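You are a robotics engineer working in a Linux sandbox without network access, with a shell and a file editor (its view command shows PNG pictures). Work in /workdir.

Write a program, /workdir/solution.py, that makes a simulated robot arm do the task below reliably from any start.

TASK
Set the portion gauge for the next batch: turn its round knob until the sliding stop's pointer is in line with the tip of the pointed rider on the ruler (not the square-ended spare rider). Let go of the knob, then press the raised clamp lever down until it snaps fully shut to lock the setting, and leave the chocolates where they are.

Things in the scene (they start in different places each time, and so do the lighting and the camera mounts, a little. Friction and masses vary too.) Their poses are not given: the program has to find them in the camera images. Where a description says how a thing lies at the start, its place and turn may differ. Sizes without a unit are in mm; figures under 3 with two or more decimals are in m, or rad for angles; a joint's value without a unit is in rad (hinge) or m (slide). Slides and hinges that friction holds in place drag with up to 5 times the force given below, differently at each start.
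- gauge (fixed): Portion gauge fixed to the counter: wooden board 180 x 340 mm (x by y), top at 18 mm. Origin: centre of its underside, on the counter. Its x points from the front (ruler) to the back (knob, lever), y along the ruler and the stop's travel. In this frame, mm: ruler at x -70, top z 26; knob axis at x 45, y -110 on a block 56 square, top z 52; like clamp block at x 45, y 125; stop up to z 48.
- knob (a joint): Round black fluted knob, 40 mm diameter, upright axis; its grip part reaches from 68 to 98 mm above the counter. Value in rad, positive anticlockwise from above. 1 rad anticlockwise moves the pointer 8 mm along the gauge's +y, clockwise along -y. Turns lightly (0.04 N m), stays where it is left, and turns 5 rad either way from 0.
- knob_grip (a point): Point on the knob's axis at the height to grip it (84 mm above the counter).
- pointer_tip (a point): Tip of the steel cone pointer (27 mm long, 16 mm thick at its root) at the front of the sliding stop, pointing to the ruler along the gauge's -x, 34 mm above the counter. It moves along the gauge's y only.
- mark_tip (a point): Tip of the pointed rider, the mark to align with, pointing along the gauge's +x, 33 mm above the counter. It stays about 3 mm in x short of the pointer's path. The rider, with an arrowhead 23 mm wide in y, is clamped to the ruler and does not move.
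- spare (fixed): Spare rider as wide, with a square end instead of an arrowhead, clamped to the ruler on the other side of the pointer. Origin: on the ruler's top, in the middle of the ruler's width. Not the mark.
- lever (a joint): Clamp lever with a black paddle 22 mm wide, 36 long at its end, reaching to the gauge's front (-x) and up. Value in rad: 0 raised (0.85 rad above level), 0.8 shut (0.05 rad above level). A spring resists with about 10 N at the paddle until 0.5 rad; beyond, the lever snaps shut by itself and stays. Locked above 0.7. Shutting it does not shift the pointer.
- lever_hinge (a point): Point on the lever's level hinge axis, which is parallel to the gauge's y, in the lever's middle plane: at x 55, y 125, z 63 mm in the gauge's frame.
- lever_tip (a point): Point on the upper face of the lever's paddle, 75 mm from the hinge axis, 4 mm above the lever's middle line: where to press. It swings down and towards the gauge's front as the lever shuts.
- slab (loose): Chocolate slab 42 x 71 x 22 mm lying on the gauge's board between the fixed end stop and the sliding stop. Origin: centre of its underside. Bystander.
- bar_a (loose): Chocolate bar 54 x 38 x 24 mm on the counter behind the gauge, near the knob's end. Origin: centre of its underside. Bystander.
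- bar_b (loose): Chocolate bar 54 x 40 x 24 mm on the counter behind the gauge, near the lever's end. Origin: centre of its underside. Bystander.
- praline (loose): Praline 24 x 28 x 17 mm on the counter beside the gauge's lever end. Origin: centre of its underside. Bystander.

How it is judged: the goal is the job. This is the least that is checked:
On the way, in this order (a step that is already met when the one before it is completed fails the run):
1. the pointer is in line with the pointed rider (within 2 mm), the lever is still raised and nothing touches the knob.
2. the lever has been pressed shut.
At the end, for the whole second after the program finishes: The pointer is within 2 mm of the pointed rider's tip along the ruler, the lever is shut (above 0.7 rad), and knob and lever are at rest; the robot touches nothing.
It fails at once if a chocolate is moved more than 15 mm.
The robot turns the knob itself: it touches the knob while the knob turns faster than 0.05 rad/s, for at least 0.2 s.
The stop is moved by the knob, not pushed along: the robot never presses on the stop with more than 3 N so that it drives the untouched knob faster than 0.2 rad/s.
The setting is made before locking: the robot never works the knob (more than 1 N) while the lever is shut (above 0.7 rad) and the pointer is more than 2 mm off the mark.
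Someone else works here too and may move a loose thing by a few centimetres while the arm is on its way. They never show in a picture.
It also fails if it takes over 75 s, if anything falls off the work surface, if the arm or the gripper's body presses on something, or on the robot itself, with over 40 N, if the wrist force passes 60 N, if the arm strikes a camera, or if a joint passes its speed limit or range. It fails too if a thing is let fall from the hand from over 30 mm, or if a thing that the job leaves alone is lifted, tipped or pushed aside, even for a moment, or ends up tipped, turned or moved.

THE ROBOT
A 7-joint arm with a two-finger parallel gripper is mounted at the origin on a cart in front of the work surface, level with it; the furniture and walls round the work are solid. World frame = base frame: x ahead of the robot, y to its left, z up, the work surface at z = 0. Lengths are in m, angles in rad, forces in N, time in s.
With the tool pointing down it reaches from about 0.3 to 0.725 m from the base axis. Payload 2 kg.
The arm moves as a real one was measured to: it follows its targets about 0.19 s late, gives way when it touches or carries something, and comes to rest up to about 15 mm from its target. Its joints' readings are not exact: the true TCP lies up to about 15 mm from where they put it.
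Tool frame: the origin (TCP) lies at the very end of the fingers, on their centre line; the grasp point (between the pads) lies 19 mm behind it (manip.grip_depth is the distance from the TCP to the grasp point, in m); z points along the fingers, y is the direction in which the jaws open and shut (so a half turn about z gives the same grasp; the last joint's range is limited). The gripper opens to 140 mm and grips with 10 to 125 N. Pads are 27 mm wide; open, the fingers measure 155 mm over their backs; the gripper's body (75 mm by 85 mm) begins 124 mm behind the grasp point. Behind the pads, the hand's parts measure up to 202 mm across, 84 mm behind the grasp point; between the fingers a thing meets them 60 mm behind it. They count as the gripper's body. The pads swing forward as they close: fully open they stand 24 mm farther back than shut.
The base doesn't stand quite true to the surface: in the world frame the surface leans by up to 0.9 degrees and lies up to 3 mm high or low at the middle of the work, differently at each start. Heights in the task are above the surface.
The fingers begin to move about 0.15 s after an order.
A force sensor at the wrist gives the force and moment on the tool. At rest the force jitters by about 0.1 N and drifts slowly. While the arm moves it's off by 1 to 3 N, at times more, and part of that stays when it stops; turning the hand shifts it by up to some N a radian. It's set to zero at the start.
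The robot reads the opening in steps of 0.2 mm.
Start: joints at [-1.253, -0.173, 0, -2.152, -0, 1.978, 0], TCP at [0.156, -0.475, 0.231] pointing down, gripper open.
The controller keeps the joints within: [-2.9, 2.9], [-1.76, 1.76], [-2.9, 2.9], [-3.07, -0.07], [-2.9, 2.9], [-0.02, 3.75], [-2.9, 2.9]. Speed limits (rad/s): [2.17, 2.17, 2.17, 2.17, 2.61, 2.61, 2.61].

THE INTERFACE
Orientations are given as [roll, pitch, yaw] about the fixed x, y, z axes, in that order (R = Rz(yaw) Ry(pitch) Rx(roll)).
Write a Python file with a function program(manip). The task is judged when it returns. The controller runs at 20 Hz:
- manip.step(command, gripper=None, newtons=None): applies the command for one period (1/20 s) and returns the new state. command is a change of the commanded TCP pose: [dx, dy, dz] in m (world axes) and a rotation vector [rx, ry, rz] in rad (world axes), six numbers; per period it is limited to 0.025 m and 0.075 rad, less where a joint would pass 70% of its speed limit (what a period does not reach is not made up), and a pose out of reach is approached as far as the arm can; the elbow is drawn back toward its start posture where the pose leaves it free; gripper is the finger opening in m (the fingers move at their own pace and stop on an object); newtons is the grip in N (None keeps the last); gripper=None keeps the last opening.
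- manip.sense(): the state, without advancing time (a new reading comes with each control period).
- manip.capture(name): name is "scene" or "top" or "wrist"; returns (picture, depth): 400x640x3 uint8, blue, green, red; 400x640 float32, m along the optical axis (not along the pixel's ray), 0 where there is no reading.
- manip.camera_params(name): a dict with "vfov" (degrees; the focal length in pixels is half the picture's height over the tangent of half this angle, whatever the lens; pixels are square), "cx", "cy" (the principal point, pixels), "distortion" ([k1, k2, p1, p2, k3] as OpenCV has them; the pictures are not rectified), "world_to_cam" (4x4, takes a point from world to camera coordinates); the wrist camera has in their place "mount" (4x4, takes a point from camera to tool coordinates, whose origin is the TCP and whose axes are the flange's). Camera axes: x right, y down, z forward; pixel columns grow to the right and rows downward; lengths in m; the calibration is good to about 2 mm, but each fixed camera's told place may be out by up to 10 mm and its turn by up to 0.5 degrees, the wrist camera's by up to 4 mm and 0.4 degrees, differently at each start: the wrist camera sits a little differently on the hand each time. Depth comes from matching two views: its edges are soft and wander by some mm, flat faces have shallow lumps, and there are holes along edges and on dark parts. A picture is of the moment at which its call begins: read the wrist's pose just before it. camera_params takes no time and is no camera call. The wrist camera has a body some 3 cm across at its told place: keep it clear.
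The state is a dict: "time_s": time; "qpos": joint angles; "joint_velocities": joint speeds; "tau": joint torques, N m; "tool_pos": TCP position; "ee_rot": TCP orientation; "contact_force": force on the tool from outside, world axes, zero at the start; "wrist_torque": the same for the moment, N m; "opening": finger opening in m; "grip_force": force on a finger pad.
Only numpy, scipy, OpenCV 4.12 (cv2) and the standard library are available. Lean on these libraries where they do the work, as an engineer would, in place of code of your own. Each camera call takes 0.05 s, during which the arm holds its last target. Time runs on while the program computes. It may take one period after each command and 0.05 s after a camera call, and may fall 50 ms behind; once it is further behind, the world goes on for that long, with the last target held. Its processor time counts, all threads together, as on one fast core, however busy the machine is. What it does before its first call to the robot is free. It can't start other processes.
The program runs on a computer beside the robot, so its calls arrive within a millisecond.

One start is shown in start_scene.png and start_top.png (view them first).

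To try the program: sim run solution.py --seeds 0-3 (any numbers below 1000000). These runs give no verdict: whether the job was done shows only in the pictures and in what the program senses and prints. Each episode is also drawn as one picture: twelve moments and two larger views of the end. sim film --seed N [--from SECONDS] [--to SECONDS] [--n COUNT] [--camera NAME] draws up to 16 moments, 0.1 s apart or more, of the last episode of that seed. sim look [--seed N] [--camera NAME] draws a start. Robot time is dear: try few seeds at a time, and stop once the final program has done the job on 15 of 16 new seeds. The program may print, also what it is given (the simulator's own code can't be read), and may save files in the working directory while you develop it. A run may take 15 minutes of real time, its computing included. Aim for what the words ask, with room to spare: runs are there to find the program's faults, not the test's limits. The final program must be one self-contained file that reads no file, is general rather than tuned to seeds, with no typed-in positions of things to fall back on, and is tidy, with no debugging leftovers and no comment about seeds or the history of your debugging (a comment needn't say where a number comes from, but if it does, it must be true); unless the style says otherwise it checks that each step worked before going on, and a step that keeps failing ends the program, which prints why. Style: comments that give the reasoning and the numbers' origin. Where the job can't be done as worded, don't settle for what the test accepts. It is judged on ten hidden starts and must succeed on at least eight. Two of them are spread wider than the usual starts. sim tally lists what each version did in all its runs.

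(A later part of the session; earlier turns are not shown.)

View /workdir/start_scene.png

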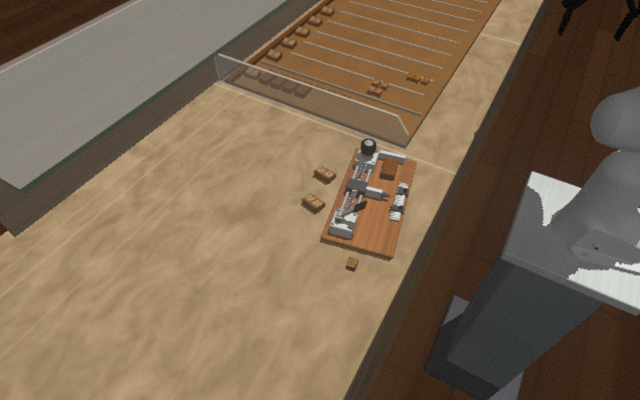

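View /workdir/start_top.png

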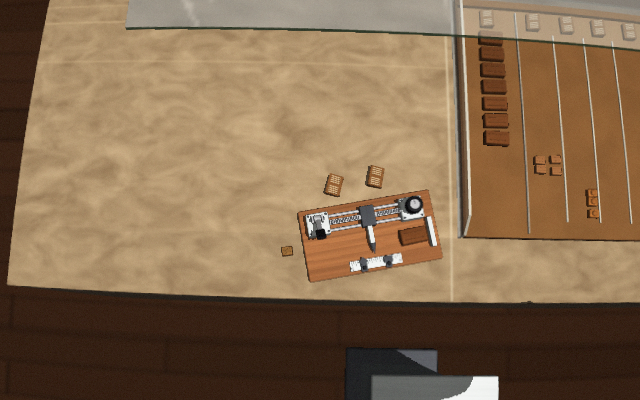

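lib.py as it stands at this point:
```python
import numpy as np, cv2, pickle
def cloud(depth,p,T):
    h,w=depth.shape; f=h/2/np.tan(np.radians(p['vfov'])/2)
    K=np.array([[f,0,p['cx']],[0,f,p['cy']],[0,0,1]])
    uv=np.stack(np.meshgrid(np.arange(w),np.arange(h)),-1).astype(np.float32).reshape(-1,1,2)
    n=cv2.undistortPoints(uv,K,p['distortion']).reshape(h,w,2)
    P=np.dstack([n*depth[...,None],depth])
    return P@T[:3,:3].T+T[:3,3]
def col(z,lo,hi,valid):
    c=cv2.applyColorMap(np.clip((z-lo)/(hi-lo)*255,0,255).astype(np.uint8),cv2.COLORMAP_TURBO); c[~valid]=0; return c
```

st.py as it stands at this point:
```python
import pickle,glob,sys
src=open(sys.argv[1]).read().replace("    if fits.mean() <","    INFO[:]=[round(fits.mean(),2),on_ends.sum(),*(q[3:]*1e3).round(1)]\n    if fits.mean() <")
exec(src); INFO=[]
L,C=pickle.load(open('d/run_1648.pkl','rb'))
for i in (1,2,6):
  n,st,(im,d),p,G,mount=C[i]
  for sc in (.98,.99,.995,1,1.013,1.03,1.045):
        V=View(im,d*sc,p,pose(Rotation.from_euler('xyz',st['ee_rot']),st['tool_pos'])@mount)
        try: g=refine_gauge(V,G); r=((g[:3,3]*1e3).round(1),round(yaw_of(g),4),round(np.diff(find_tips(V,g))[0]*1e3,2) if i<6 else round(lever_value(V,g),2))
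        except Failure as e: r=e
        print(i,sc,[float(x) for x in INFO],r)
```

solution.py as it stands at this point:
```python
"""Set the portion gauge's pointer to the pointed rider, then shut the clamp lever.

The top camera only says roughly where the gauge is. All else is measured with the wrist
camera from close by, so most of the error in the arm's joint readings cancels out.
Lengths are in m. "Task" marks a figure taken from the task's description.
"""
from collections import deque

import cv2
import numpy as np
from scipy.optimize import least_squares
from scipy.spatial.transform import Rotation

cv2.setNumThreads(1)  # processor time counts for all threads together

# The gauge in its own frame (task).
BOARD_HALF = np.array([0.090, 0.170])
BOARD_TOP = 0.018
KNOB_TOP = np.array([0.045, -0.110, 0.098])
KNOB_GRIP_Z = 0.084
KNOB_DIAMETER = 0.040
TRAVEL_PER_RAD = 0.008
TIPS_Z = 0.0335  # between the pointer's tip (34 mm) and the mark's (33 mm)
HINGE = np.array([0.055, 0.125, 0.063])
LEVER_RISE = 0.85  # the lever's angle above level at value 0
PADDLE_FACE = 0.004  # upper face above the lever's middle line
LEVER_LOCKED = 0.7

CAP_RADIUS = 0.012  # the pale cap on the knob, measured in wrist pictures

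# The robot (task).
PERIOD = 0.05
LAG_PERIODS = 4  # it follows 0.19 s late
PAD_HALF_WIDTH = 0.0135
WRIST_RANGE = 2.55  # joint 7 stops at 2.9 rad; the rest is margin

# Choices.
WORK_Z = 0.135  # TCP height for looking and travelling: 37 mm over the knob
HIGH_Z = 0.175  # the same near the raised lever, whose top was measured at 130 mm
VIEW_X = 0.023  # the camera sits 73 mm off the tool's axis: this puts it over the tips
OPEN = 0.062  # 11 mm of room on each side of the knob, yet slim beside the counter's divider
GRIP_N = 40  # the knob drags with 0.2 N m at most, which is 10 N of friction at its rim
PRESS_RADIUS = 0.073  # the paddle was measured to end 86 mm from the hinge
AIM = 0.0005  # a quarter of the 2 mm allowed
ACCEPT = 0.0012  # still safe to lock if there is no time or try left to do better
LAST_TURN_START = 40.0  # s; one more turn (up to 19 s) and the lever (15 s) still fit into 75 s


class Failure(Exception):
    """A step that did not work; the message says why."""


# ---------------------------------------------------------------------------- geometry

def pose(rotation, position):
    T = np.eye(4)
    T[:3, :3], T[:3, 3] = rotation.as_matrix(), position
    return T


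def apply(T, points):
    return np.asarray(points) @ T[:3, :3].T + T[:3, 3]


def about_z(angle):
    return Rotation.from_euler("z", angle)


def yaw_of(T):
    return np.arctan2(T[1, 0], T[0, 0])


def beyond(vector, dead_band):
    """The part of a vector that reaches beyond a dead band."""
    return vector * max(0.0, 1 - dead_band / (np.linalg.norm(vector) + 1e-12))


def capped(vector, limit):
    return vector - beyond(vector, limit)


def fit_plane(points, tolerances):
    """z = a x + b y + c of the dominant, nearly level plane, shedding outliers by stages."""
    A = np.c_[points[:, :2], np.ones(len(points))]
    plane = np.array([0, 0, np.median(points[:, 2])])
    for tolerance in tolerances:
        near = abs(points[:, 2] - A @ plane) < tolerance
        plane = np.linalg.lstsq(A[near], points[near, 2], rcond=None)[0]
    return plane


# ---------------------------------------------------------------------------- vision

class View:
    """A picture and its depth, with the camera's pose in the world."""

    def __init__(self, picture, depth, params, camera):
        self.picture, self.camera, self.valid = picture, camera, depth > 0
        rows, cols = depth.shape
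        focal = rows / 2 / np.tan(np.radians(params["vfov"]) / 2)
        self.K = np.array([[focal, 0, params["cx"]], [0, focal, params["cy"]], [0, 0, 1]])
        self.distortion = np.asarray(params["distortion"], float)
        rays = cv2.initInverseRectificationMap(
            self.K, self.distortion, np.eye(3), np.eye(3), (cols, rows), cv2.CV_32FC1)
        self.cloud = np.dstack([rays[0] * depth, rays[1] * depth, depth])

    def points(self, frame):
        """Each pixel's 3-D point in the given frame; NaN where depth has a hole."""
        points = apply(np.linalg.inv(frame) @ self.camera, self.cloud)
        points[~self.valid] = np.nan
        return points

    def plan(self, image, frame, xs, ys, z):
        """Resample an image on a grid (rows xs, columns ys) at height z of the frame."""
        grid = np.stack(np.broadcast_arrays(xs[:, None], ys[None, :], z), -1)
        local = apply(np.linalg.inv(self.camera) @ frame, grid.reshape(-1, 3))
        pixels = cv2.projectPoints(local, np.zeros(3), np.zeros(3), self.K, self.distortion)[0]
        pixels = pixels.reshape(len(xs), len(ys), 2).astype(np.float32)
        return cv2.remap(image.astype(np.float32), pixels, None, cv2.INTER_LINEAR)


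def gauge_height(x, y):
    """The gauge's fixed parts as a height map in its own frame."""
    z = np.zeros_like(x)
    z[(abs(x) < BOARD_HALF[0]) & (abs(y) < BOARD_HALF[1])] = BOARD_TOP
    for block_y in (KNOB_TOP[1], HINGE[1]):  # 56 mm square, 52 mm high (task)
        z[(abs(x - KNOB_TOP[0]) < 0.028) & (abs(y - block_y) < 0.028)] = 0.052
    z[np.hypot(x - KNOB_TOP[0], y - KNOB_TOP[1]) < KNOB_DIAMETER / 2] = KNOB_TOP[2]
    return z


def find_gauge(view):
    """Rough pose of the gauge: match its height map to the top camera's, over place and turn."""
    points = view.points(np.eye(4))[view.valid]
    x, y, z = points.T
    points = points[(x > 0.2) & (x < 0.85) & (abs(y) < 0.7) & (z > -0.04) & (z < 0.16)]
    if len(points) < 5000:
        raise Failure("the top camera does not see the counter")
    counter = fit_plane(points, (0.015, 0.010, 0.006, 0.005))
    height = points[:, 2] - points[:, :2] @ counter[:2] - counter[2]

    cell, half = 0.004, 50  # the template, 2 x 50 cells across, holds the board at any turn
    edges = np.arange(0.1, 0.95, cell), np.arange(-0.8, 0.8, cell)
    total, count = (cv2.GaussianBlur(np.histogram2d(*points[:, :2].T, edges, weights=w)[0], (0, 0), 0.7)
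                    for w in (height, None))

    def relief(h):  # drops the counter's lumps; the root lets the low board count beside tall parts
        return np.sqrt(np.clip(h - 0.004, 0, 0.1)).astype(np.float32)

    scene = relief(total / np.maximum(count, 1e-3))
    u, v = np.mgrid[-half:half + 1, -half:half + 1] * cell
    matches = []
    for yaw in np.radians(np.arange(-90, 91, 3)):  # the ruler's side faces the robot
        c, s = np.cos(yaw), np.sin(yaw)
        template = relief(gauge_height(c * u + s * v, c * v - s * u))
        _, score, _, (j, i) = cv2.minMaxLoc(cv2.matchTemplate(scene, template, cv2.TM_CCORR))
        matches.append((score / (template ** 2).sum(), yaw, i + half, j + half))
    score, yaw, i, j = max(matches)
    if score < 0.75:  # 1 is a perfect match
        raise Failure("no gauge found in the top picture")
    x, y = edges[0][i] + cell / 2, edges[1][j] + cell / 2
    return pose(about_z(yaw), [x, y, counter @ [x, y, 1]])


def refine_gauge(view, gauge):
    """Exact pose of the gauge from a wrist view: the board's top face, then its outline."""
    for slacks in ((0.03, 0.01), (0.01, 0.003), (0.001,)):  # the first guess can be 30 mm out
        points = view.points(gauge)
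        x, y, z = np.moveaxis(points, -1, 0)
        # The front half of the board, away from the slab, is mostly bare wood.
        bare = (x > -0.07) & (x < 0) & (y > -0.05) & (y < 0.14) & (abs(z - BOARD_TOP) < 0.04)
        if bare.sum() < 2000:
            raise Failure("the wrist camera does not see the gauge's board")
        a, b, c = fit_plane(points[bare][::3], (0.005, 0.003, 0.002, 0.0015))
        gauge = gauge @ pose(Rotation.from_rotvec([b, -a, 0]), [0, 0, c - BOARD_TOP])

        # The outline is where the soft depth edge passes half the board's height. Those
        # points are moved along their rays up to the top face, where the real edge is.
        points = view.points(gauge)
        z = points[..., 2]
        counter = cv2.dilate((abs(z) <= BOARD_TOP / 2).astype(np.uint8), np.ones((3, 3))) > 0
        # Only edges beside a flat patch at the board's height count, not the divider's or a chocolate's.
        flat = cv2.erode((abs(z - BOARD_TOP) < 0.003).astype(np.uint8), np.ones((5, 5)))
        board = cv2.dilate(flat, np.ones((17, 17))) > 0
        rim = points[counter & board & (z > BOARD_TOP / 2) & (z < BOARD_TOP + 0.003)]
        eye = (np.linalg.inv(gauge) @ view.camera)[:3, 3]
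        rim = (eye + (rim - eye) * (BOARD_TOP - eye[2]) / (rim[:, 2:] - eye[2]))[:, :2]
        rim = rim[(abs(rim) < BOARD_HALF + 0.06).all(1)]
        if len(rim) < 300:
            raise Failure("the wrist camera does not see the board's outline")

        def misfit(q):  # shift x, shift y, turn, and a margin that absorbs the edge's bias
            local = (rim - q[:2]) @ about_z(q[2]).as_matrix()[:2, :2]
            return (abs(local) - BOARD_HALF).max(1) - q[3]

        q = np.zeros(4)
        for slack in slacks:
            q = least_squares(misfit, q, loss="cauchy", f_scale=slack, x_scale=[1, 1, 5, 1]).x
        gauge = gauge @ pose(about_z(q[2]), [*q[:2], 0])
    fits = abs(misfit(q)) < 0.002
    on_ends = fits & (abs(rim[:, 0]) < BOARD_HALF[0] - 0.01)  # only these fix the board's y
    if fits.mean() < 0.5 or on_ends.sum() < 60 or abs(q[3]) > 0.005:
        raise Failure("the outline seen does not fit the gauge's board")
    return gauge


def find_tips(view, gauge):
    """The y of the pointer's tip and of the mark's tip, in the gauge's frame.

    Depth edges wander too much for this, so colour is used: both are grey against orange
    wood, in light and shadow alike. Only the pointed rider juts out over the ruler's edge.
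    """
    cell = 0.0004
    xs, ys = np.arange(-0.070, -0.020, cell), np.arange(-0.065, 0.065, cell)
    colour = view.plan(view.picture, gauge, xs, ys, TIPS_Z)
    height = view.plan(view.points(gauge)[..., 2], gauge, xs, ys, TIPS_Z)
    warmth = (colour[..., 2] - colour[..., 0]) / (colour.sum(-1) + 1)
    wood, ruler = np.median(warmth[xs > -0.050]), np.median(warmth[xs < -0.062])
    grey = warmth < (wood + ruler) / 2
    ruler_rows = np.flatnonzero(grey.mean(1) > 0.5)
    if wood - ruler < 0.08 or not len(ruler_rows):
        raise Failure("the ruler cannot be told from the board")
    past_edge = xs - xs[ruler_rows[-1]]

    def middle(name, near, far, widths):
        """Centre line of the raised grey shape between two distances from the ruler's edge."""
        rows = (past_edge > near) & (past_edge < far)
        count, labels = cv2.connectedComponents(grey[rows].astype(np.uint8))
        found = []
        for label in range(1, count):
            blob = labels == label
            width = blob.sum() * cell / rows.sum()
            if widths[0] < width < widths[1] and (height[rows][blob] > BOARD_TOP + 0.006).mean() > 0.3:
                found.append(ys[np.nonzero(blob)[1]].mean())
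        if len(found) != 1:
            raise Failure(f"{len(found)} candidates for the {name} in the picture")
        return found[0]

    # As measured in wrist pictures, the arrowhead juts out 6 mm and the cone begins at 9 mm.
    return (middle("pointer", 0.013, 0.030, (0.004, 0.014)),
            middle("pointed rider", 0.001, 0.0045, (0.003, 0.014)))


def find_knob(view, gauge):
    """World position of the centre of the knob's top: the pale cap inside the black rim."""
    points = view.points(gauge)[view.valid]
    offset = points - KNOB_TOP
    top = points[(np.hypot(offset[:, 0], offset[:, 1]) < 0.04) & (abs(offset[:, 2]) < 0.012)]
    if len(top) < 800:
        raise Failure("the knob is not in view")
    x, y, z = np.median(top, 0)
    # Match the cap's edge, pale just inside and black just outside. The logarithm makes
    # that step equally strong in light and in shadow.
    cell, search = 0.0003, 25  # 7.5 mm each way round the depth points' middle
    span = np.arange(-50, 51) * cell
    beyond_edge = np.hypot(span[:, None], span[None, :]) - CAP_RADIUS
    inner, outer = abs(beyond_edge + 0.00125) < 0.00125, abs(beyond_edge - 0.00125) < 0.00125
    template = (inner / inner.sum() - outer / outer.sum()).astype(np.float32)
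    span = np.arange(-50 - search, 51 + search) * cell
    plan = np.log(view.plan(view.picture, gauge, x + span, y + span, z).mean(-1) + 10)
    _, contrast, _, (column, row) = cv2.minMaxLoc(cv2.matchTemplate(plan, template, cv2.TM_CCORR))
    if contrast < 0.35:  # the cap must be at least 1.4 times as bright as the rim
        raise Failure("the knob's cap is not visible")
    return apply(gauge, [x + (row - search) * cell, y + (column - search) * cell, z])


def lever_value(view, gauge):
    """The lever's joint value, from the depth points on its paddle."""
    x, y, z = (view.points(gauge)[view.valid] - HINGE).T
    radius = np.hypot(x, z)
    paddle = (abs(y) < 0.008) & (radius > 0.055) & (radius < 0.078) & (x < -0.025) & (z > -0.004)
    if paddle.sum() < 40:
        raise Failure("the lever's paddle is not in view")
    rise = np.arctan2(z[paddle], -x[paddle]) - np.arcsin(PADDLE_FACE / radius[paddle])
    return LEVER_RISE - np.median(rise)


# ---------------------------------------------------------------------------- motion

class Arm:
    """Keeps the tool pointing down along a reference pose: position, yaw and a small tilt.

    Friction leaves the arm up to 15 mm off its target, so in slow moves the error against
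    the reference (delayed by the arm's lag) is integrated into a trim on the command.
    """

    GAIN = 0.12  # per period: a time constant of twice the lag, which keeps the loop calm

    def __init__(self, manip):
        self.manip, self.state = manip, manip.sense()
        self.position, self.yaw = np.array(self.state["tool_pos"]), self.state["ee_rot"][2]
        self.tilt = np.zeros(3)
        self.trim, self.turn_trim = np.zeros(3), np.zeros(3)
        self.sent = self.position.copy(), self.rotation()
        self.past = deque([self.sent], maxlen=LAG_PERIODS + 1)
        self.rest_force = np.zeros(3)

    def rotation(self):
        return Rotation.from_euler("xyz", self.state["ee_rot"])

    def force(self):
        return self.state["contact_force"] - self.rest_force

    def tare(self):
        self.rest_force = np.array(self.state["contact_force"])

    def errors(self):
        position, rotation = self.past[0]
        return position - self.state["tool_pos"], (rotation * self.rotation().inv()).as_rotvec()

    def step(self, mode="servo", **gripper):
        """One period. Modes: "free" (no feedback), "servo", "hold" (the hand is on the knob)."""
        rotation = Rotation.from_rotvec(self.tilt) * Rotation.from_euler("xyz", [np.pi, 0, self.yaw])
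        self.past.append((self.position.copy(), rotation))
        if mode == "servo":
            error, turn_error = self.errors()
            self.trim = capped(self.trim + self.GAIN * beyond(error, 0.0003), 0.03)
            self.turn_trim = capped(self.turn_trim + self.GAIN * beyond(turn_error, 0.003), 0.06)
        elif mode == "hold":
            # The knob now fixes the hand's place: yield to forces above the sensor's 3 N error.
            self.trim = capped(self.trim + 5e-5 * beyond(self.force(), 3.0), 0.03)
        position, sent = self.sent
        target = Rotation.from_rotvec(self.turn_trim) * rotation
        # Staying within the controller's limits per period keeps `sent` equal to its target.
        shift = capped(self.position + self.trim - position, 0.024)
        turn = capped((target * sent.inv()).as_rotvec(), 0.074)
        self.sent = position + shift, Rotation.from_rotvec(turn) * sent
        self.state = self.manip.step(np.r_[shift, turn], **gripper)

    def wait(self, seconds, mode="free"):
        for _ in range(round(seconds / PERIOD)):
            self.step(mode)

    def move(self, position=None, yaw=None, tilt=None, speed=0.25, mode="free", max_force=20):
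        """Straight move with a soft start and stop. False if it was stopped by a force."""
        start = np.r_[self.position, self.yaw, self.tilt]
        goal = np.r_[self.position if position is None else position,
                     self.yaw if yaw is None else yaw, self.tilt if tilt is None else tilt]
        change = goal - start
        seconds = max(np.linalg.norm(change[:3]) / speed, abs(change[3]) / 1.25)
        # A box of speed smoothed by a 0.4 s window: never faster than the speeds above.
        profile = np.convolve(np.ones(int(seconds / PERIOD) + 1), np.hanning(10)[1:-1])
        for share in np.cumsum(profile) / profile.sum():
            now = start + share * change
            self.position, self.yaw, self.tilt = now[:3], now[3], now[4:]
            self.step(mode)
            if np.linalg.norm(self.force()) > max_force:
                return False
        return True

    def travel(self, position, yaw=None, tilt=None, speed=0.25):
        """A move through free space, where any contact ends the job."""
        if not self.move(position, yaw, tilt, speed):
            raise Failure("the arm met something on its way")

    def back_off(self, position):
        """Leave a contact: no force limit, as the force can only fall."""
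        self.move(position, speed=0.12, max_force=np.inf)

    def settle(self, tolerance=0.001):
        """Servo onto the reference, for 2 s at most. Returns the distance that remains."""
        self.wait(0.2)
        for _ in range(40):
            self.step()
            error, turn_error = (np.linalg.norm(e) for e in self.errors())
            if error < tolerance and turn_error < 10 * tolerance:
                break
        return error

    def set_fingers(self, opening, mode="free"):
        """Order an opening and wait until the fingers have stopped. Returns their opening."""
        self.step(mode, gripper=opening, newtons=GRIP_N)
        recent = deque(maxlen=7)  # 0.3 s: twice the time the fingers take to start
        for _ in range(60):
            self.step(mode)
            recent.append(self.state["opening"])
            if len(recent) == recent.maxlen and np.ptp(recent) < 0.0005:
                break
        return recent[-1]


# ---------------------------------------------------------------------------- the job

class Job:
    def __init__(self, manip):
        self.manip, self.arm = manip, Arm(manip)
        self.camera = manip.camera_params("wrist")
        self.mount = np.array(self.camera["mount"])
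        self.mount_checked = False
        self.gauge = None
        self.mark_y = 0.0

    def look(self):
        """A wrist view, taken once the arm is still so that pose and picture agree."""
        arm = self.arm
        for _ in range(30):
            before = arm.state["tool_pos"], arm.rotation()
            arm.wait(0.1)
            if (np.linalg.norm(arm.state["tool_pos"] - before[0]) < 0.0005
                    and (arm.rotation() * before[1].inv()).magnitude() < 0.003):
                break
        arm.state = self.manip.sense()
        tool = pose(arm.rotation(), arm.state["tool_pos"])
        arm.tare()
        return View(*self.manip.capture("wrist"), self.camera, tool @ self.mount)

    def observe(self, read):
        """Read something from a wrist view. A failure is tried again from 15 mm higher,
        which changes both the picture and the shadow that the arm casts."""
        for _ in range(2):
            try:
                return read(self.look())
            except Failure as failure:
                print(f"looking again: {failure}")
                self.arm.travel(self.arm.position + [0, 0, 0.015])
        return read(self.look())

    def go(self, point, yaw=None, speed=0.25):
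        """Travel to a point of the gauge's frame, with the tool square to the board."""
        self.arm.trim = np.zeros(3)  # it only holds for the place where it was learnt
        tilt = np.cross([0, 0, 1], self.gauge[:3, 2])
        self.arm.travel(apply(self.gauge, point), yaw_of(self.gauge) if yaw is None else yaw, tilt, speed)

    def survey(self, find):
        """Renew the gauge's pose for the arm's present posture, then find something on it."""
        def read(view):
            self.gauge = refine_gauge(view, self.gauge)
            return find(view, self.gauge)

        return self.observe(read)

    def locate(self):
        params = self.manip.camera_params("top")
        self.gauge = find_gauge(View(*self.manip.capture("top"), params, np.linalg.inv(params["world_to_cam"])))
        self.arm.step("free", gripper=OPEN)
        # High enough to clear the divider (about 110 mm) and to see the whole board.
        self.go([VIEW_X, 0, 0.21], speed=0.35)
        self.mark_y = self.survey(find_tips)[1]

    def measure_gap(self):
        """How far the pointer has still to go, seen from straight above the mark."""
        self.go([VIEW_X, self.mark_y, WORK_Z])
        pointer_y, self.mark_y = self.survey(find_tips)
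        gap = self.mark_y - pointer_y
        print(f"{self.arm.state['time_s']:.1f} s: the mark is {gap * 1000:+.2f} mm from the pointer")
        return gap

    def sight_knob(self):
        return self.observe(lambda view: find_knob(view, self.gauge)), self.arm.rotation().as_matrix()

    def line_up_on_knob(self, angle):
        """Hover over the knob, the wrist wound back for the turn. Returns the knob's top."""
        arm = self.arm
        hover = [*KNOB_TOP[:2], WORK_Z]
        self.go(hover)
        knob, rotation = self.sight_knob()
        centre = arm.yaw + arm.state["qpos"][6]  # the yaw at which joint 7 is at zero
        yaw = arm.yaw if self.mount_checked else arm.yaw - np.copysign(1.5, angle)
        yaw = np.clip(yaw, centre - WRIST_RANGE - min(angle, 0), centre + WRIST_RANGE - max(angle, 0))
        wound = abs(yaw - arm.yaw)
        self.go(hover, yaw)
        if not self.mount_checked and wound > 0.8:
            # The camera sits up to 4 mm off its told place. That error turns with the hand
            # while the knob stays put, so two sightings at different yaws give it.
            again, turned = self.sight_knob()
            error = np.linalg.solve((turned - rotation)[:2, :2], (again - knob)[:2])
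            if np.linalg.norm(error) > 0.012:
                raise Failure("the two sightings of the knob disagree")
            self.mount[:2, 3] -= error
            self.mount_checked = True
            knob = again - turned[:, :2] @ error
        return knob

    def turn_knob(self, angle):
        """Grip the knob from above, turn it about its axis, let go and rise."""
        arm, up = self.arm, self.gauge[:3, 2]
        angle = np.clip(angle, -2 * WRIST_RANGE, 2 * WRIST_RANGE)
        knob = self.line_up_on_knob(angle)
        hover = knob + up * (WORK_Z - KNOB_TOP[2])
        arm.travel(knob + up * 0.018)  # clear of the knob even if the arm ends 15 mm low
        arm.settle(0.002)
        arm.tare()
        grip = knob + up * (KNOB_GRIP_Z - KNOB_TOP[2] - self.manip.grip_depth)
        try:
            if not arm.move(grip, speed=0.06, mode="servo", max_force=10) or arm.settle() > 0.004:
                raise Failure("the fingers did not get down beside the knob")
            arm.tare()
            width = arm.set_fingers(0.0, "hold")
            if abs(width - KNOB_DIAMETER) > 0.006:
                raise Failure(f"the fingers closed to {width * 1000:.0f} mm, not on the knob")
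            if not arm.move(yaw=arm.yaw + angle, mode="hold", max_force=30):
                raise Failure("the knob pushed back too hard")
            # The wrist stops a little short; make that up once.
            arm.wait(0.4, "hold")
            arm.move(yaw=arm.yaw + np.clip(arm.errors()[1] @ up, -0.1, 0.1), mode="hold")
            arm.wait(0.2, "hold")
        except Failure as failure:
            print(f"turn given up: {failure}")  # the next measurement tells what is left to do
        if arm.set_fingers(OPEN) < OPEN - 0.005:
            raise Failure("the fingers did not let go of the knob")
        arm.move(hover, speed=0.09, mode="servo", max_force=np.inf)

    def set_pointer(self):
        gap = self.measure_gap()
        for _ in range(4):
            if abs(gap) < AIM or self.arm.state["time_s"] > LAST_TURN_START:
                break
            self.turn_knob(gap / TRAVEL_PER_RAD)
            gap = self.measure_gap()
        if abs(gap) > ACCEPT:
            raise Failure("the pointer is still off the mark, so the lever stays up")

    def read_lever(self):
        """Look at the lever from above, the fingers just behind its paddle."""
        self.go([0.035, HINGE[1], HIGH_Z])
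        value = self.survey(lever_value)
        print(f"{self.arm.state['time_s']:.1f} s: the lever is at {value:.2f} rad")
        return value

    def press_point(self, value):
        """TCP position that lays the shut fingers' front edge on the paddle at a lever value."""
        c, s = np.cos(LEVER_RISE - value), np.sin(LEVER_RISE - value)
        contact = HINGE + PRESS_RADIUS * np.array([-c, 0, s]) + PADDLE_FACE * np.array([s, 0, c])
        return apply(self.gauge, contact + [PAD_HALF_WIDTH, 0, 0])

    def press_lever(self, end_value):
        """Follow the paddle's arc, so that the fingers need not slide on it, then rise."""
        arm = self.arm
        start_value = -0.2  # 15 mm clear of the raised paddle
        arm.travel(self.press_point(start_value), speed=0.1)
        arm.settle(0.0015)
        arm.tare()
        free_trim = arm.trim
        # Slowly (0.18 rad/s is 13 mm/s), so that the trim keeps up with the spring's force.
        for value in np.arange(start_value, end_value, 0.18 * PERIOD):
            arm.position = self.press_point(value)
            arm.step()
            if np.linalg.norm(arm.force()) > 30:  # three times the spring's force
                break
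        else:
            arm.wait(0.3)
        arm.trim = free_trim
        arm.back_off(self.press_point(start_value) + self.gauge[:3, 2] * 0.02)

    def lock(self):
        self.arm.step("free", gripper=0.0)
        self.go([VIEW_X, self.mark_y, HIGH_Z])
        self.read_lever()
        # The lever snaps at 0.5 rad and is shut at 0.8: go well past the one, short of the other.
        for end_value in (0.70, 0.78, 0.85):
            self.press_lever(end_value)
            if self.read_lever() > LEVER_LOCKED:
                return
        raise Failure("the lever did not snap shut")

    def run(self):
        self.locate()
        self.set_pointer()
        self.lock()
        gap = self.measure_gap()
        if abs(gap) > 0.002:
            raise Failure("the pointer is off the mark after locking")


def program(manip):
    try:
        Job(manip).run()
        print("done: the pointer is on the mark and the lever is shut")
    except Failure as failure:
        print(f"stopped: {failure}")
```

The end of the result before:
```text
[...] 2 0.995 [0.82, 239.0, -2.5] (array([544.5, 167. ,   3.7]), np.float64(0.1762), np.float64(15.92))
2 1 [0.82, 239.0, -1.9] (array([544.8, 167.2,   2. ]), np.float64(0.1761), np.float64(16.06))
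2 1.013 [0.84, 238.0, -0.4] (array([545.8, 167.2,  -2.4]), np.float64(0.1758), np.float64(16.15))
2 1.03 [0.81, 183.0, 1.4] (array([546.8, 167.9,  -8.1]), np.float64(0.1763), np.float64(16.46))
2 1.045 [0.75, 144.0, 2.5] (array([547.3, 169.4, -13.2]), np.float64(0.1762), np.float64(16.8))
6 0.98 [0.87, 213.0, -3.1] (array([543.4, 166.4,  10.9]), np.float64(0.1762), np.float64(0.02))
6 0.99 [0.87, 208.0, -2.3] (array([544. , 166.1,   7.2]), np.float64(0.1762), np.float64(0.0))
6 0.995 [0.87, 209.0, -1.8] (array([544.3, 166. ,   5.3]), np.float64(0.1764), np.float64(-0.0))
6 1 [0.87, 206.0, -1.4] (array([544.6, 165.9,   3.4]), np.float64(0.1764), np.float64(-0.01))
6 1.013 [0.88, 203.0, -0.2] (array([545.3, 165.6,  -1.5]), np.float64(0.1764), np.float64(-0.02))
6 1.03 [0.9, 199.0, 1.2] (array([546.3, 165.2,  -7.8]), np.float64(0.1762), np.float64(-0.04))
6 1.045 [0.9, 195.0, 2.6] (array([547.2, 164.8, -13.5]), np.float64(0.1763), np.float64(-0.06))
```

```bash
cd /workdir; sim run dev.py --seeds 114 | grep -E "look|done|stop|pkl"; f=$(ls -t d/run_*|head -1); python3 off.py $f | grep -E "fit|FAIL"; python3 - $f <<'E'
import sys,pickle
from lib import col
exec(open('solution.py').read())
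L,C=pickle.load(open(sys.argv[1],'rb')); rows=[]
for n,st,(im,d),p,G,mount in C[1:4]:
    V=View(im,d,p,pose(Rotation.from_euler('xyz',st['ee_rot']),st['tool_pos'])@mount)
    rows.append(np.hstack([im,col(np.nan_to_num(V.points(G)[...,2]),-.01,.05,d>0)]))
cv2.imwrite('v.png',np.vstack(rows))
E
```

View /workdir/v.png

```text
    looking again: the outline seen does not fit the gauge's board
    looking again: the outline seen does not fit the gauge's board
    looking again: the outline seen does not fit the gauge's board
    looking again: the outline seen does not fit the gauge's board
    looking again: the outline seen does not fit the gauge's board
    done: the pointer is on the mark and the lever is shut
    d/run_1569.pkl mount err [-1.6  0.4]
   fit 0.84 ends 232 margin -1.2
   fit 0.54 ends 183 margin 23.6
FAIL the outline seen does not fit the gauge's board
   fit 0.55 ends 108 margin 15.8
FAIL the outline seen does not fit the gauge's board
   fit 0.78 ends 222 margin -1.1
   fit 0.58 ends 192 margin 21.3
FAIL the outline seen does not fit the gauge's board
   fit 0.46 ends 65 margin 13.6
FAIL the outline seen does not fit the gauge's board
   fit 0.80 ends 219 margin -1.2
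   fit 0.88 ends 204 margin -0.9
   fit 0.87 ends 217 margin -0.8
   fit 0.54 ends 184 margin 25.6
FAIL the outline seen does not fit the gauge's board
   fit 0.73 ends 237 margin -1.2
```

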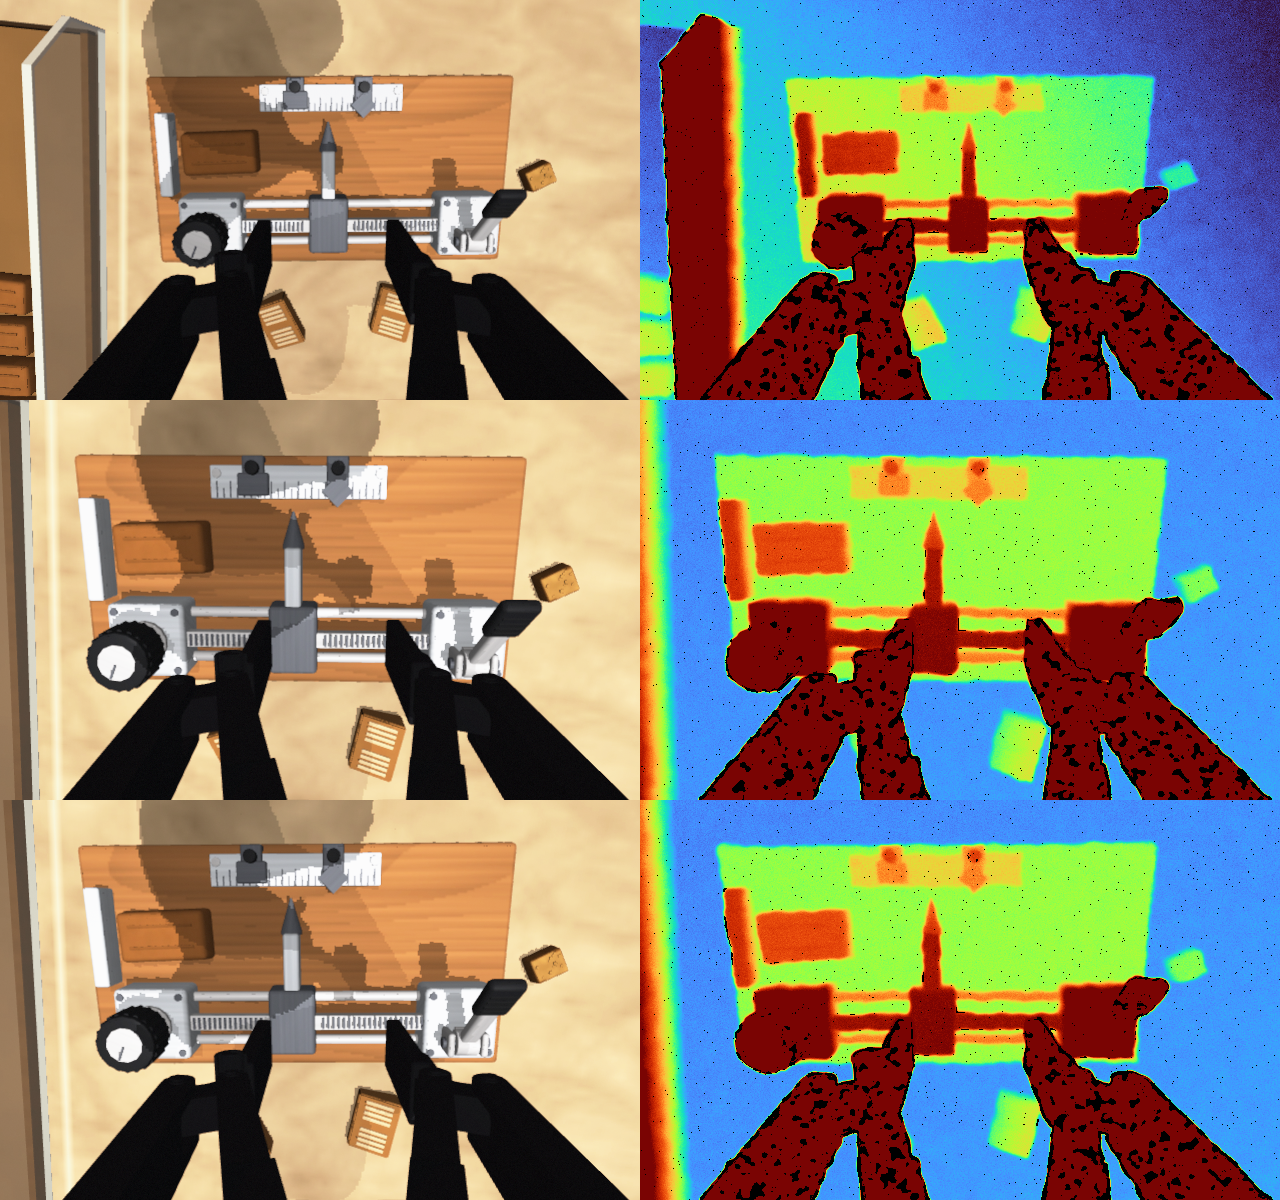

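```bash
cd /workdir; cp solution.py old.py; python3 - <<'E'
s=open('solution.py').read()
s=s.replace("""        q = np.zeros(4)
        for slack in slacks:
            q = least_squares(misfit, q, loss="cauchy", f_scale=slack, x_scale=[1, 1, 5, 1]).x
""","""        # The bias is some 2 mm. Unbounded, the margin could grow to take in a nearby chocolate.
        q, bound = np.zeros(4), np.array([np.inf, np.inf, np.inf, 0.003])
        for slack in slacks:
            q = least_squares(misfit, q, bounds=(-bound, bound), method="dogbox",
                              loss="cauchy", f_scale=slack, x_scale=[1, 1, 5, 1]).x
""").replace(" or abs(q[3]) > 0.005","").replace("count, not the divider's or a chocolate's.","count, not the divider's foot.")
open('solution.py','w').write(s)
E
cat > st.py <<'E'
import pickle,glob,time,numpy as np
import solution as N, old as O
from solution import *
rng=np.random.default_rng(0)
F=[]
for f in glob.glob('d/run_*'):
    for n,st,(im,d),p,G,mount in pickle.load(open(f,'rb'))[1][1:]:
        if apply(np.linalg.inv(G),st['tool_pos'])[1]>-.08: F.append((View(im,d,p,pose(Rotation.from_euler('xyz',st['ee_rot']),st['tool_pos'])@mount),G))
for f in glob.glob('d/p1_*'):
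    G,S,L=pickle.load(open(f,'rb')); F+=[(View(s['im'],s['d'],s['p'],s['T']),G) for s in (S[0],S[1],S[5])]
for v,G in F:
    t=time.time(); g=N.refine_gauge(v,G); t=time.time()-t
    try: o=round(1e3*np.linalg.norm(O.refine_gauge(v,G)[:3,3]-g[:3,3]),2)
    except O.Failure: o='old fails'
    e=[]
    for k in range(20):
        try: e.append(1e3*np.linalg.norm(N.refine_gauge(v,g@pose(about_z(rng.uniform(-.07,.07)),rng.uniform(-1,1,3)*[.04,.04,.025]))[:3,3]-g[:3,3]))
        except Failure: e.append(np.nan)
    print(o,'fails',np.isnan(e).sum(),'max dev %.1f t %.2f'%(np.nanmax(e),t))
E
python3 st.py
```

```text
0.0 fails 0 max dev 0.1 t 0.08
0.0 fails 0 max dev 0.0 t 0.06
0.0 fails 0 max dev 0.1 t 0.06
0.0 fails 0 max dev 0.0 t 0.06
0.0 fails 0 max dev 0.1 t 0.07
0.0 fails 0 max dev 0.0 t 0.06
0.0 fails 0 max dev 0.1 t 0.06
old fails fails 3 max dev 49.2 t 0.07
old fails fails 0 max dev 0.1 t 0.08
0.0 fails 0 max dev 0.1 t 0.08
old fails fails 0 max dev 0.1 t 0.07
old fails fails 0 max dev 0.1 t 0.07
0.0 fails 0 max dev 0.1 t 0.06
0.0 fails 0 max dev 0.1 t 0.06
0.0 fails 0 max dev 0.1 t 0.06
old fails fails 0 max dev 0.1 t 0.08
0.0 fails 0 max dev 0.1 t 0.07
0.0 fails 0 max dev 0.1 t 0.06
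0.0 fails 0 max dev 0.0 t 0.06
0.0 fails 0 max dev 0.2 t 0.05
0.0 fails 0 max dev 0.1 t 0.06
0.0 fails 0 max dev 0.1 t 0.06
0.0 fails 0 max dev 0.1 t 0.06
```

```bash
cd /workdir; python3 - <<'E'
s=open('solution.py').read()
a=s.index("        # Only edges beside"); b=s.index("        rim = points[counter")
s=s[:a]+'''        # Only the edges of the largest patch at the gauge's height count, which leaves out the
        # chocolates and the divider's foot. The median fills holes and cuts thin bridges.
        raised = cv2.medianBlur(((z > BOARD_TOP / 2) & (z < 0.06)).astype(np.uint8), 9)
        labels = cv2.connectedComponents(raised)[1]
        largest = labels == np.bincount(labels[raised > 0]).argmax()
        board = cv2.dilate(largest.astype(np.uint8), np.ones((5, 5))) > 0
'''+s[b:]
open('solution.py','w').write(s)
E
python3 st.py; sed -n '/^def refine_gauge/,/^def find_tips/p' solution.py
```

```text
0.22 fails 0 max dev 0.1 t 0.08
0.11 fails 0 max dev 0.1 t 0.07
0.05 fails 0 max dev 0.1 t 0.07
0.11 fails 0 max dev 0.1 t 0.08
0.03 fails 0 max dev 0.1 t 0.06
0.07 fails 0 max dev 0.0 t 0.07
0.16 fails 0 max dev 0.1 t 0.07
old fails fails 0 max dev 0.1 t 0.06
old fails fails 0 max dev 0.0 t 0.06
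0.21 fails 0 max dev 0.1 t 0.07
old fails fails 0 max dev 0.1 t 0.07
old fails fails 0 max dev 0.1 t 0.07
0.14 fails 0 max dev 0.0 t 0.07
0.09 fails 0 max dev 0.0 t 0.07
0.07 fails 0 max dev 0.0 t 0.06
old fails fails 0 max dev 0.1 t 0.08
0.21 fails 0 max dev 0.1 t 0.08
0.14 fails 0 max dev 0.1 t 0.07
0.24 fails 0 max dev 0.0 t 0.08
0.32 fails 0 max dev 0.1 t 0.07
0.09 fails 0 max dev 0.1 t 0.06
0.55 fails 0 max dev 0.1 t 0.08
0.17 fails 0 max dev 0.1 t 0.07
def refine_gauge(view, gauge):
    """Exact pose of the gauge from a wrist view: the board's top face, then its outline."""
    for slacks in ((0.03, 0.01), (0.01, 0.003), (0.001,)):  # the first guess can be 30 mm out
        points = view.points(gauge)
        x, y, z = np.moveaxis(points, -1, 0)
        # The front half of the board, away from the slab, is mostly bare wood.
        bare = (x > -0.07) & (x < 0) & (y > -0.05) & (y < 0.14) & (abs(z - BOARD_TOP) < 0.04)
        if bare.sum() < 2000:
            raise Failure("the wrist camera does not see the gauge's board")
        a, b, c = fit_plane(points[bare][::3], (0.005, 0.003, 0.002, 0.0015))
        gauge = gauge @ pose(Rotation.from_rotvec([b, -a, 0]), [0, 0, c - BOARD_TOP])

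        # The outline is where the soft depth edge passes half the board's height. Those
        # points are moved along their rays up to the top face, where the real edge is.
        points = view.points(gauge)
        z = points[..., 2]
        counter = cv2.dilate((abs(z) <= BOARD_TOP / 2).astype(np.uint8), np.ones((3, 3))) > 0
        # Only the edges of the largest patch at the gauge's height count, which leaves out the
        # chocolates and the divider's foot. The median fills holes and cuts thin bridges.
        raised = cv2.medianBlur(((z > BOARD_TOP / 2) & (z < 0.06)).astype(np.uint8), 9)
        labels = cv2.connectedComponents(raised)[1]
        largest = labels == np.bincount(labels[raised > 0]).argmax()
        board = cv2.dilate(largest.astype(np.uint8), np.ones((5, 5))) > 0
        rim = points[counter & board & (z > BOARD_TOP / 2) & (z < BOARD_TOP + 0.003)]
        eye = (np.linalg.inv(gauge) @ view.camera)[:3, 3]
        rim = (eye + (rim - eye) * (BOARD_TOP - eye[2]) / (rim[:, 2:] - eye[2]))[:, :2]
        rim = rim[(abs(rim) < BOARD_HALF + 0.06).all(1)]
        if len(rim) < 300:
            raise Failure("the wrist camera does not see the board's outline")

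        def misfit(q):  # shift x, shift y, turn, and a margin that absorbs the edge's bias
            local = (rim - q[:2]) @ about_z(q[2]).as_matrix()[:2, :2]
            return (abs(local) - BOARD_HALF).max(1) - q[3]

        # The bias is some 2 mm. Unbounded, the margin could grow to take in a nearby chocolate.
        q, bound = np.zeros(4), np.array([np.inf, np.inf, np.inf, 0.003])
        for slack in slacks:
            q = least_squares(misfit, q, bounds=(-bound, bound), method="dogbox",
                              loss="cauchy", f_scale=slack, x_scale=[1, 1, 5, 1]).x
        gauge = gauge @ pose(about_z(q[2]), [*q[:2], 0])
    fits = abs(misfit(q)) < 0.002
    on_ends = fits & (abs(rim[:, 0]) < BOARD_HALF[0] - 0.01)  # only these fix the board's y
    if fits.mean() < 0.5 or on_ends.sum() < 60:
        raise Failure("the outline seen does not fit the gauge's board")
    return gauge


def find_tips(view, gauge):
```

```bash
cd /workdir; sim run solution.py --seeds 200-207 | grep -vE "drawn|printed"
```

```text
seed 200: ran (35.58 s, 0.58 s of it while the program computed)
  peaks (forces smoothed over 0.04 s; joint_speed as a share of its limit): {'wrist_N': 14.83, 'joint_speed': 0.54}
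    5.0 s: the mark is +23.41 mm from the pointer
    21.6 s: the mark is -0.17 mm from the pointer
    23.8 s: the lever is at -0.02 rad
    32.7 s: the lever is at 0.80 rad
    34.1 s: the mark is -0.27 mm from the pointer
    done: the pointer is on the mark and the lever is shut
seed 201: ran (37.8 s, 0.65 s of it while the program computed)
  peaks (forces smoothed over 0.04 s; joint_speed as a share of its limit): {'wrist_N': 12.94, 'joint_speed': 0.52}
    5.8 s: the mark is +31.51 mm from the pointer
    23.9 s: the mark is -0.18 mm from the pointer
    26.0 s: the lever is at -0.00 rad
    34.9 s: the lever is at 0.80 rad
    36.4 s: the mark is -0.13 mm from the pointer
    done: the pointer is on the mark and the lever is shut
seed 202: ran (35.2 s, 0.6 s of it while the program computed)
  peaks (forces smoothed over 0.04 s; joint_speed as a share of its limit): {'wrist_N': 13.14, 'joint_speed': 0.48}
    5.6 s: the mark is -18.88 mm from the pointer
    21.0 s: the mark is -0.01 mm from the pointer
    23.3 s: the lever is at -0.01 rad
    32.1 s: the lever is at 0.79 rad
    33.8 s: the mark is +0.01 mm from the pointer
    done: the pointer is on the mark and the lever is shut
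seed 203: ran (36.56 s, 0.66 s of it while the program computed)
  peaks (forces smoothed over 0.04 s; joint_speed as a share of its limit): {'wrist_N': 14.29, 'joint_speed': 0.54}
    4.9 s: the mark is +28.65 mm from the pointer
    22.5 s: the mark is -0.14 mm from the pointer
    24.7 s: the lever is at -0.00 rad
    33.7 s: the lever is at 0.80 rad
    35.1 s: the mark is -0.19 mm from the pointer
    done: the pointer is on the mark and the lever is shut
seed 204: ran (37.05 s, 0.65 s of it while the program computed)
  peaks (forces smoothed over 0.04 s; joint_speed as a share of its limit): {'wrist_N': 13.58, 'joint_speed': 0.52}
    6.1 s: the mark is +24.78 mm from the pointer
    22.9 s: the mark is -0.30 mm from the pointer
    25.2 s: the lever is at -0.01 rad
    34.2 s: the lever is at 0.80 rad
    35.6 s: the mark is -0.12 mm from the pointer
    done: the pointer is on the mark and the lever is shut
seed 205: ran (34.26 s, 0.61 s of it while the program computed)
  peaks (forces smoothed over 0.04 s; joint_speed as a share of its limit): {'wrist_N': 13.49, 'joint_speed': 0.63}
    4.8 s: the mark is +17.64 mm from the pointer
    20.2 s: the mark is -0.05 mm from the pointer
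    22.4 s: the lever is at 0.00 rad
    31.4 s: the lever is at 0.80 rad
    32.8 s: the mark is -0.14 mm from the pointer
    done: the pointer is on the mark and the lever is shut
seed 206: ran (34.17 s, 0.62 s of it while the program computed)
  peaks (forces smoothed over 0.04 s; joint_speed as a share of its limit): {'wrist_N': 14.42, 'joint_speed': 0.48}
    4.9 s: the mark is -16.91 mm from the pointer
    19.8 s: the mark is -0.03 mm from the pointer
    22.1 s: the lever is at -0.00 rad
    31.0 s: the lever is at 0.80 rad
    32.8 s: the mark is -0.16 mm from the pointer
    done: the pointer is on the mark and the lever is shut
seed 207: ran (34.54 s, 0.59 s of it while the program computed)
  peaks (forces smoothed over 0.04 s; joint_speed as a share of its limit): {'wrist_N': 13.24, 'joint_speed': 0.48}
    5.0 s: the mark is -19.32 mm from the pointer
    20.4 s: the mark is +0.23 mm from the pointer
    22.8 s: the lever is at -0.01 rad
    31.5 s: the lever is at 0.80 rad
    33.1 s: the mark is +0.14 mm from the pointer
    done: the pointer is on the mark and the lever is shut
8 run
```

```bash
cd /workdir; sim run solution.py --seeds 208-215 | grep -vE "drawn|printed"; python3 - <<'E'
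import numpy as np,cv2,glob
ends=[cv2.resize(cv2.imread(sorted(glob.glob(f'pics/film_*_{s}.png'))[-1])[675:1025,:600],None,fx=.7,fy=.7,interpolation=cv2.INTER_AREA) for s in range(200,216)]
cv2.imwrite('v.png',np.vstack([np.hstack(ends[i:i+4]) for i in range(0,16,4)]))
E
sim tally | tail -3; grep -nE "open\(|seed|pickle" solution.py
```

View /workdir/v.png

```text
seed 208: ran (38.33 s, 0.62 s of it while the program computed)
  peaks (forces smoothed over 0.04 s; joint_speed as a share of its limit): {'wrist_N': 12.97, 'joint_speed': 0.47}
    5.3 s: the mark is -29.19 mm from the pointer
    22.9 s: the mark is +0.10 mm from the pointer
    25.4 s: the lever is at -0.01 rad
    35.1 s: the lever is at 0.80 rad
    36.9 s: the mark is -0.11 mm from the pointer
    done: the pointer is on the mark and the lever is shut
seed 209: ran (36.25 s, 0.65 s of it while the program computed)
  peaks (forces smoothed over 0.04 s; joint_speed as a share of its limit): {'wrist_N': 15.19, 'joint_speed': 0.48}
    4.9 s: the mark is -26.97 mm from the pointer
    21.9 s: the mark is -0.16 mm from the pointer
    24.3 s: the lever is at -0.01 rad
    33.2 s: the lever is at 0.80 rad
    34.8 s: the mark is +0.14 mm from the pointer
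    done: the pointer is on the mark and the lever is shut
seed 210: ran (36.31 s, 0.61 s of it while the program computed)
  peaks (forces smoothed over 0.04 s; joint_speed as a share of its limit): {'wrist_N': 13.57, 'joint_speed': 0.48}
    4.8 s: the mark is -28.27 mm from the pointer
    21.8 s: the mark is -0.12 mm from the pointer
    24.1 s: the lever is at -0.01 rad
    33.2 s: the lever is at 0.80 rad
    34.9 s: the mark is +0.09 mm from the pointer
    done: the pointer is on the mark and the lever is shut
seed 211: ran (37.99 s, 0.64 s of it while the program computed)
  peaks (forces smoothed over 0.04 s; joint_speed as a share of its limit): {'wrist_N': 13.64, 'joint_speed': 0.52}
    5.6 s: the mark is +32.21 mm from the pointer
    24.0 s: the mark is +0.01 mm from the pointer
    26.1 s: the lever is at -0.01 rad
    35.0 s: the lever is at 0.80 rad
    36.5 s: the mark is -0.00 mm from the pointer
    done: the pointer is on the mark and the lever is shut
seed 212: ran (35.4 s, 0.6 s of it while the program computed)
  peaks (forces smoothed over 0.04 s; joint_speed as a share of its limit): {'wrist_N': 13.23, 'joint_speed': 0.48}
    4.9 s: the mark is -23.11 mm from the pointer
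    21.1 s: the mark is +0.02 mm from the pointer
    23.5 s: the lever is at -0.01 rad
    32.2 s: the lever is at 0.80 rad
    34.0 s: the mark is -0.05 mm from the pointer
    done: the pointer is on the mark and the lever is shut
seed 213: ran (38.23 s, 0.48 s of it while the program computed)
  peaks (forces smoothed over 0.04 s; joint_speed as a share of its limit): {'wrist_N': 13.32, 'joint_speed': 0.51}
    5.8 s: the mark is +32.49 mm from the pointer
    24.3 s: the mark is -0.15 mm from the pointer
    26.5 s: the lever is at -0.01 rad
    35.4 s: the lever is at 0.80 rad
    36.8 s: the mark is -0.10 mm from the pointer
    done: the pointer is on the mark and the lever is shut
seed 214: ran (37.58 s, 0.53 s of it while the program computed)
  peaks (forces smoothed over 0.04 s; joint_speed as a share of its limit): {'wrist_N': 13.39, 'joint_speed': 0.48}
    5.4 s: the mark is -25.19 mm from the pointer
    22.2 s: the mark is +0.05 mm from the pointer
    24.6 s: the lever is at -0.00 rad
    34.4 s: the lever is at 0.80 rad
    36.1 s: the mark is +0.13 mm from the pointer
    done: the pointer is on the mark and the lever is shut
seed 215: ran (36.19 s, 0.59 s of it while the program computed)
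  peaks (forces smoothed over 0.04 s; joint_speed as a share of its limit): {'wrist_N': 13.43, 'joint_speed': 0.56}
    6.4 s: the mark is +18.85 mm from the pointer
    22.2 s: the mark is -0.23 mm from the pointer
    24.3 s: the lever is at -0.01 rad
    33.2 s: the lever is at 0.80 rad
    34.8 s: the mark is -0.17 mm from the pointer
    done: the pointer is on the mark and the lever is shut
8 run
version 6, solution.py: 16 runs, on seeds 100-115; peak wrist force 14 N, highest fall 0 mm, largest shift of a thing to be left alone 0 mm
version 7, dev.py: 2 runs, on seeds 103,114; peak wrist force 14 N, highest fall 0 mm, largest shift of a thing to be left alone 0 mm
version 8, solution.py as it stands: 16 runs, on seeds 200-215; peak wrist force 15 N, highest fall 0 mm, largest shift of a thing to be left alone 0 mm
```

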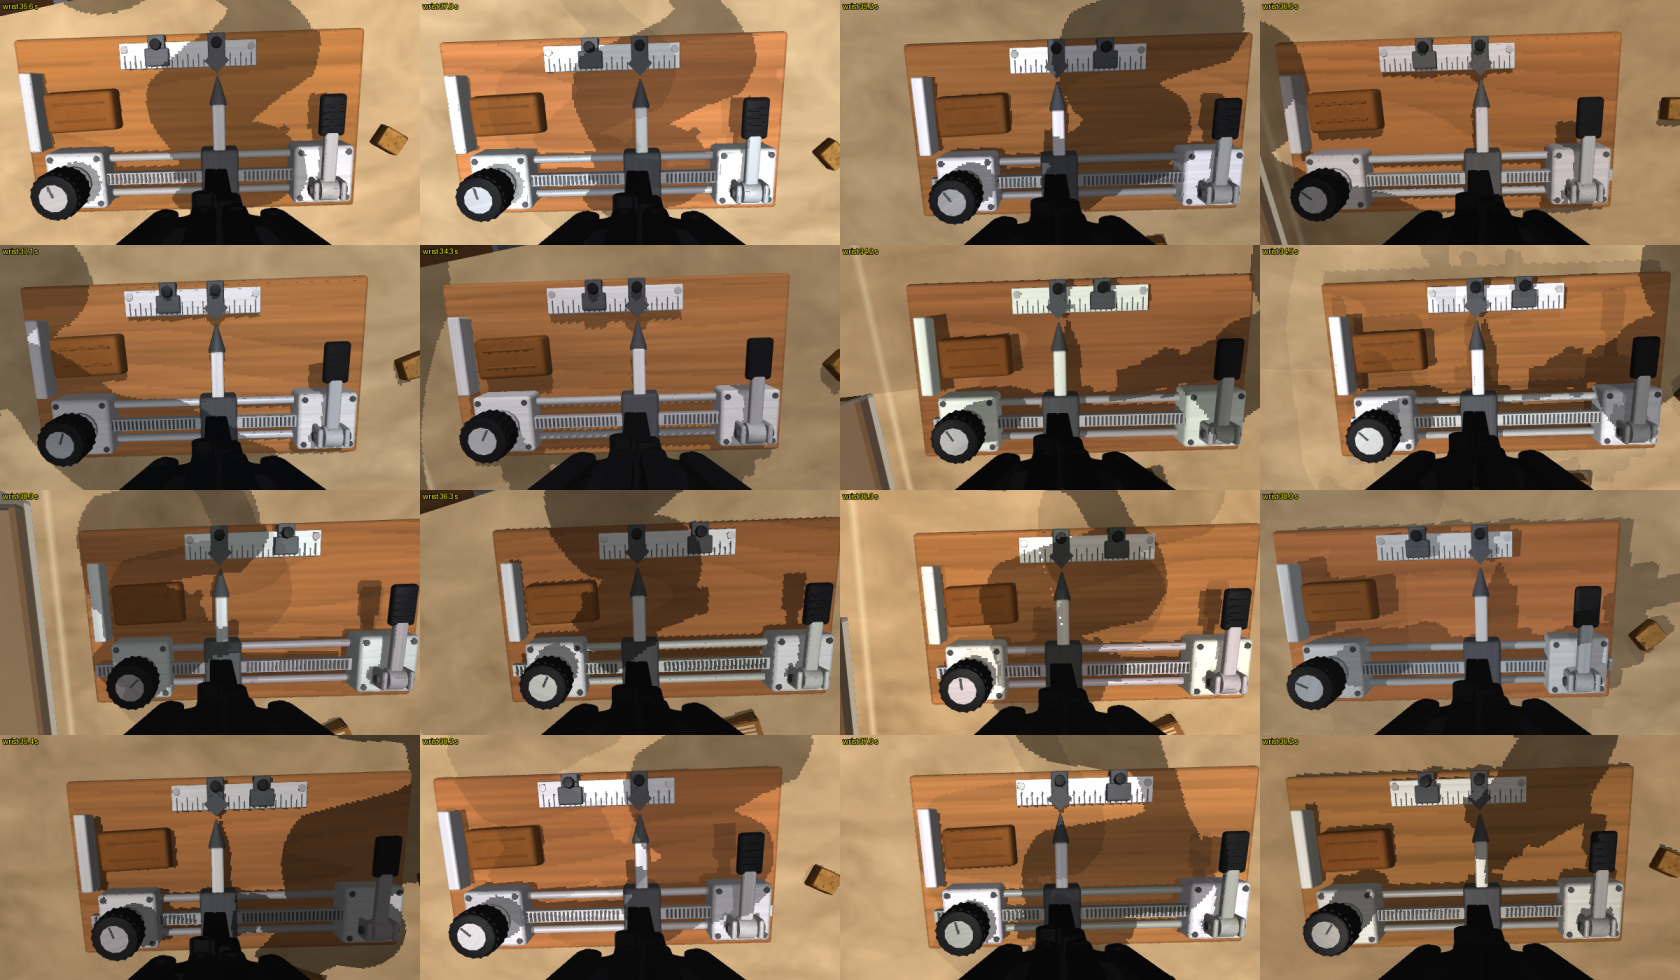

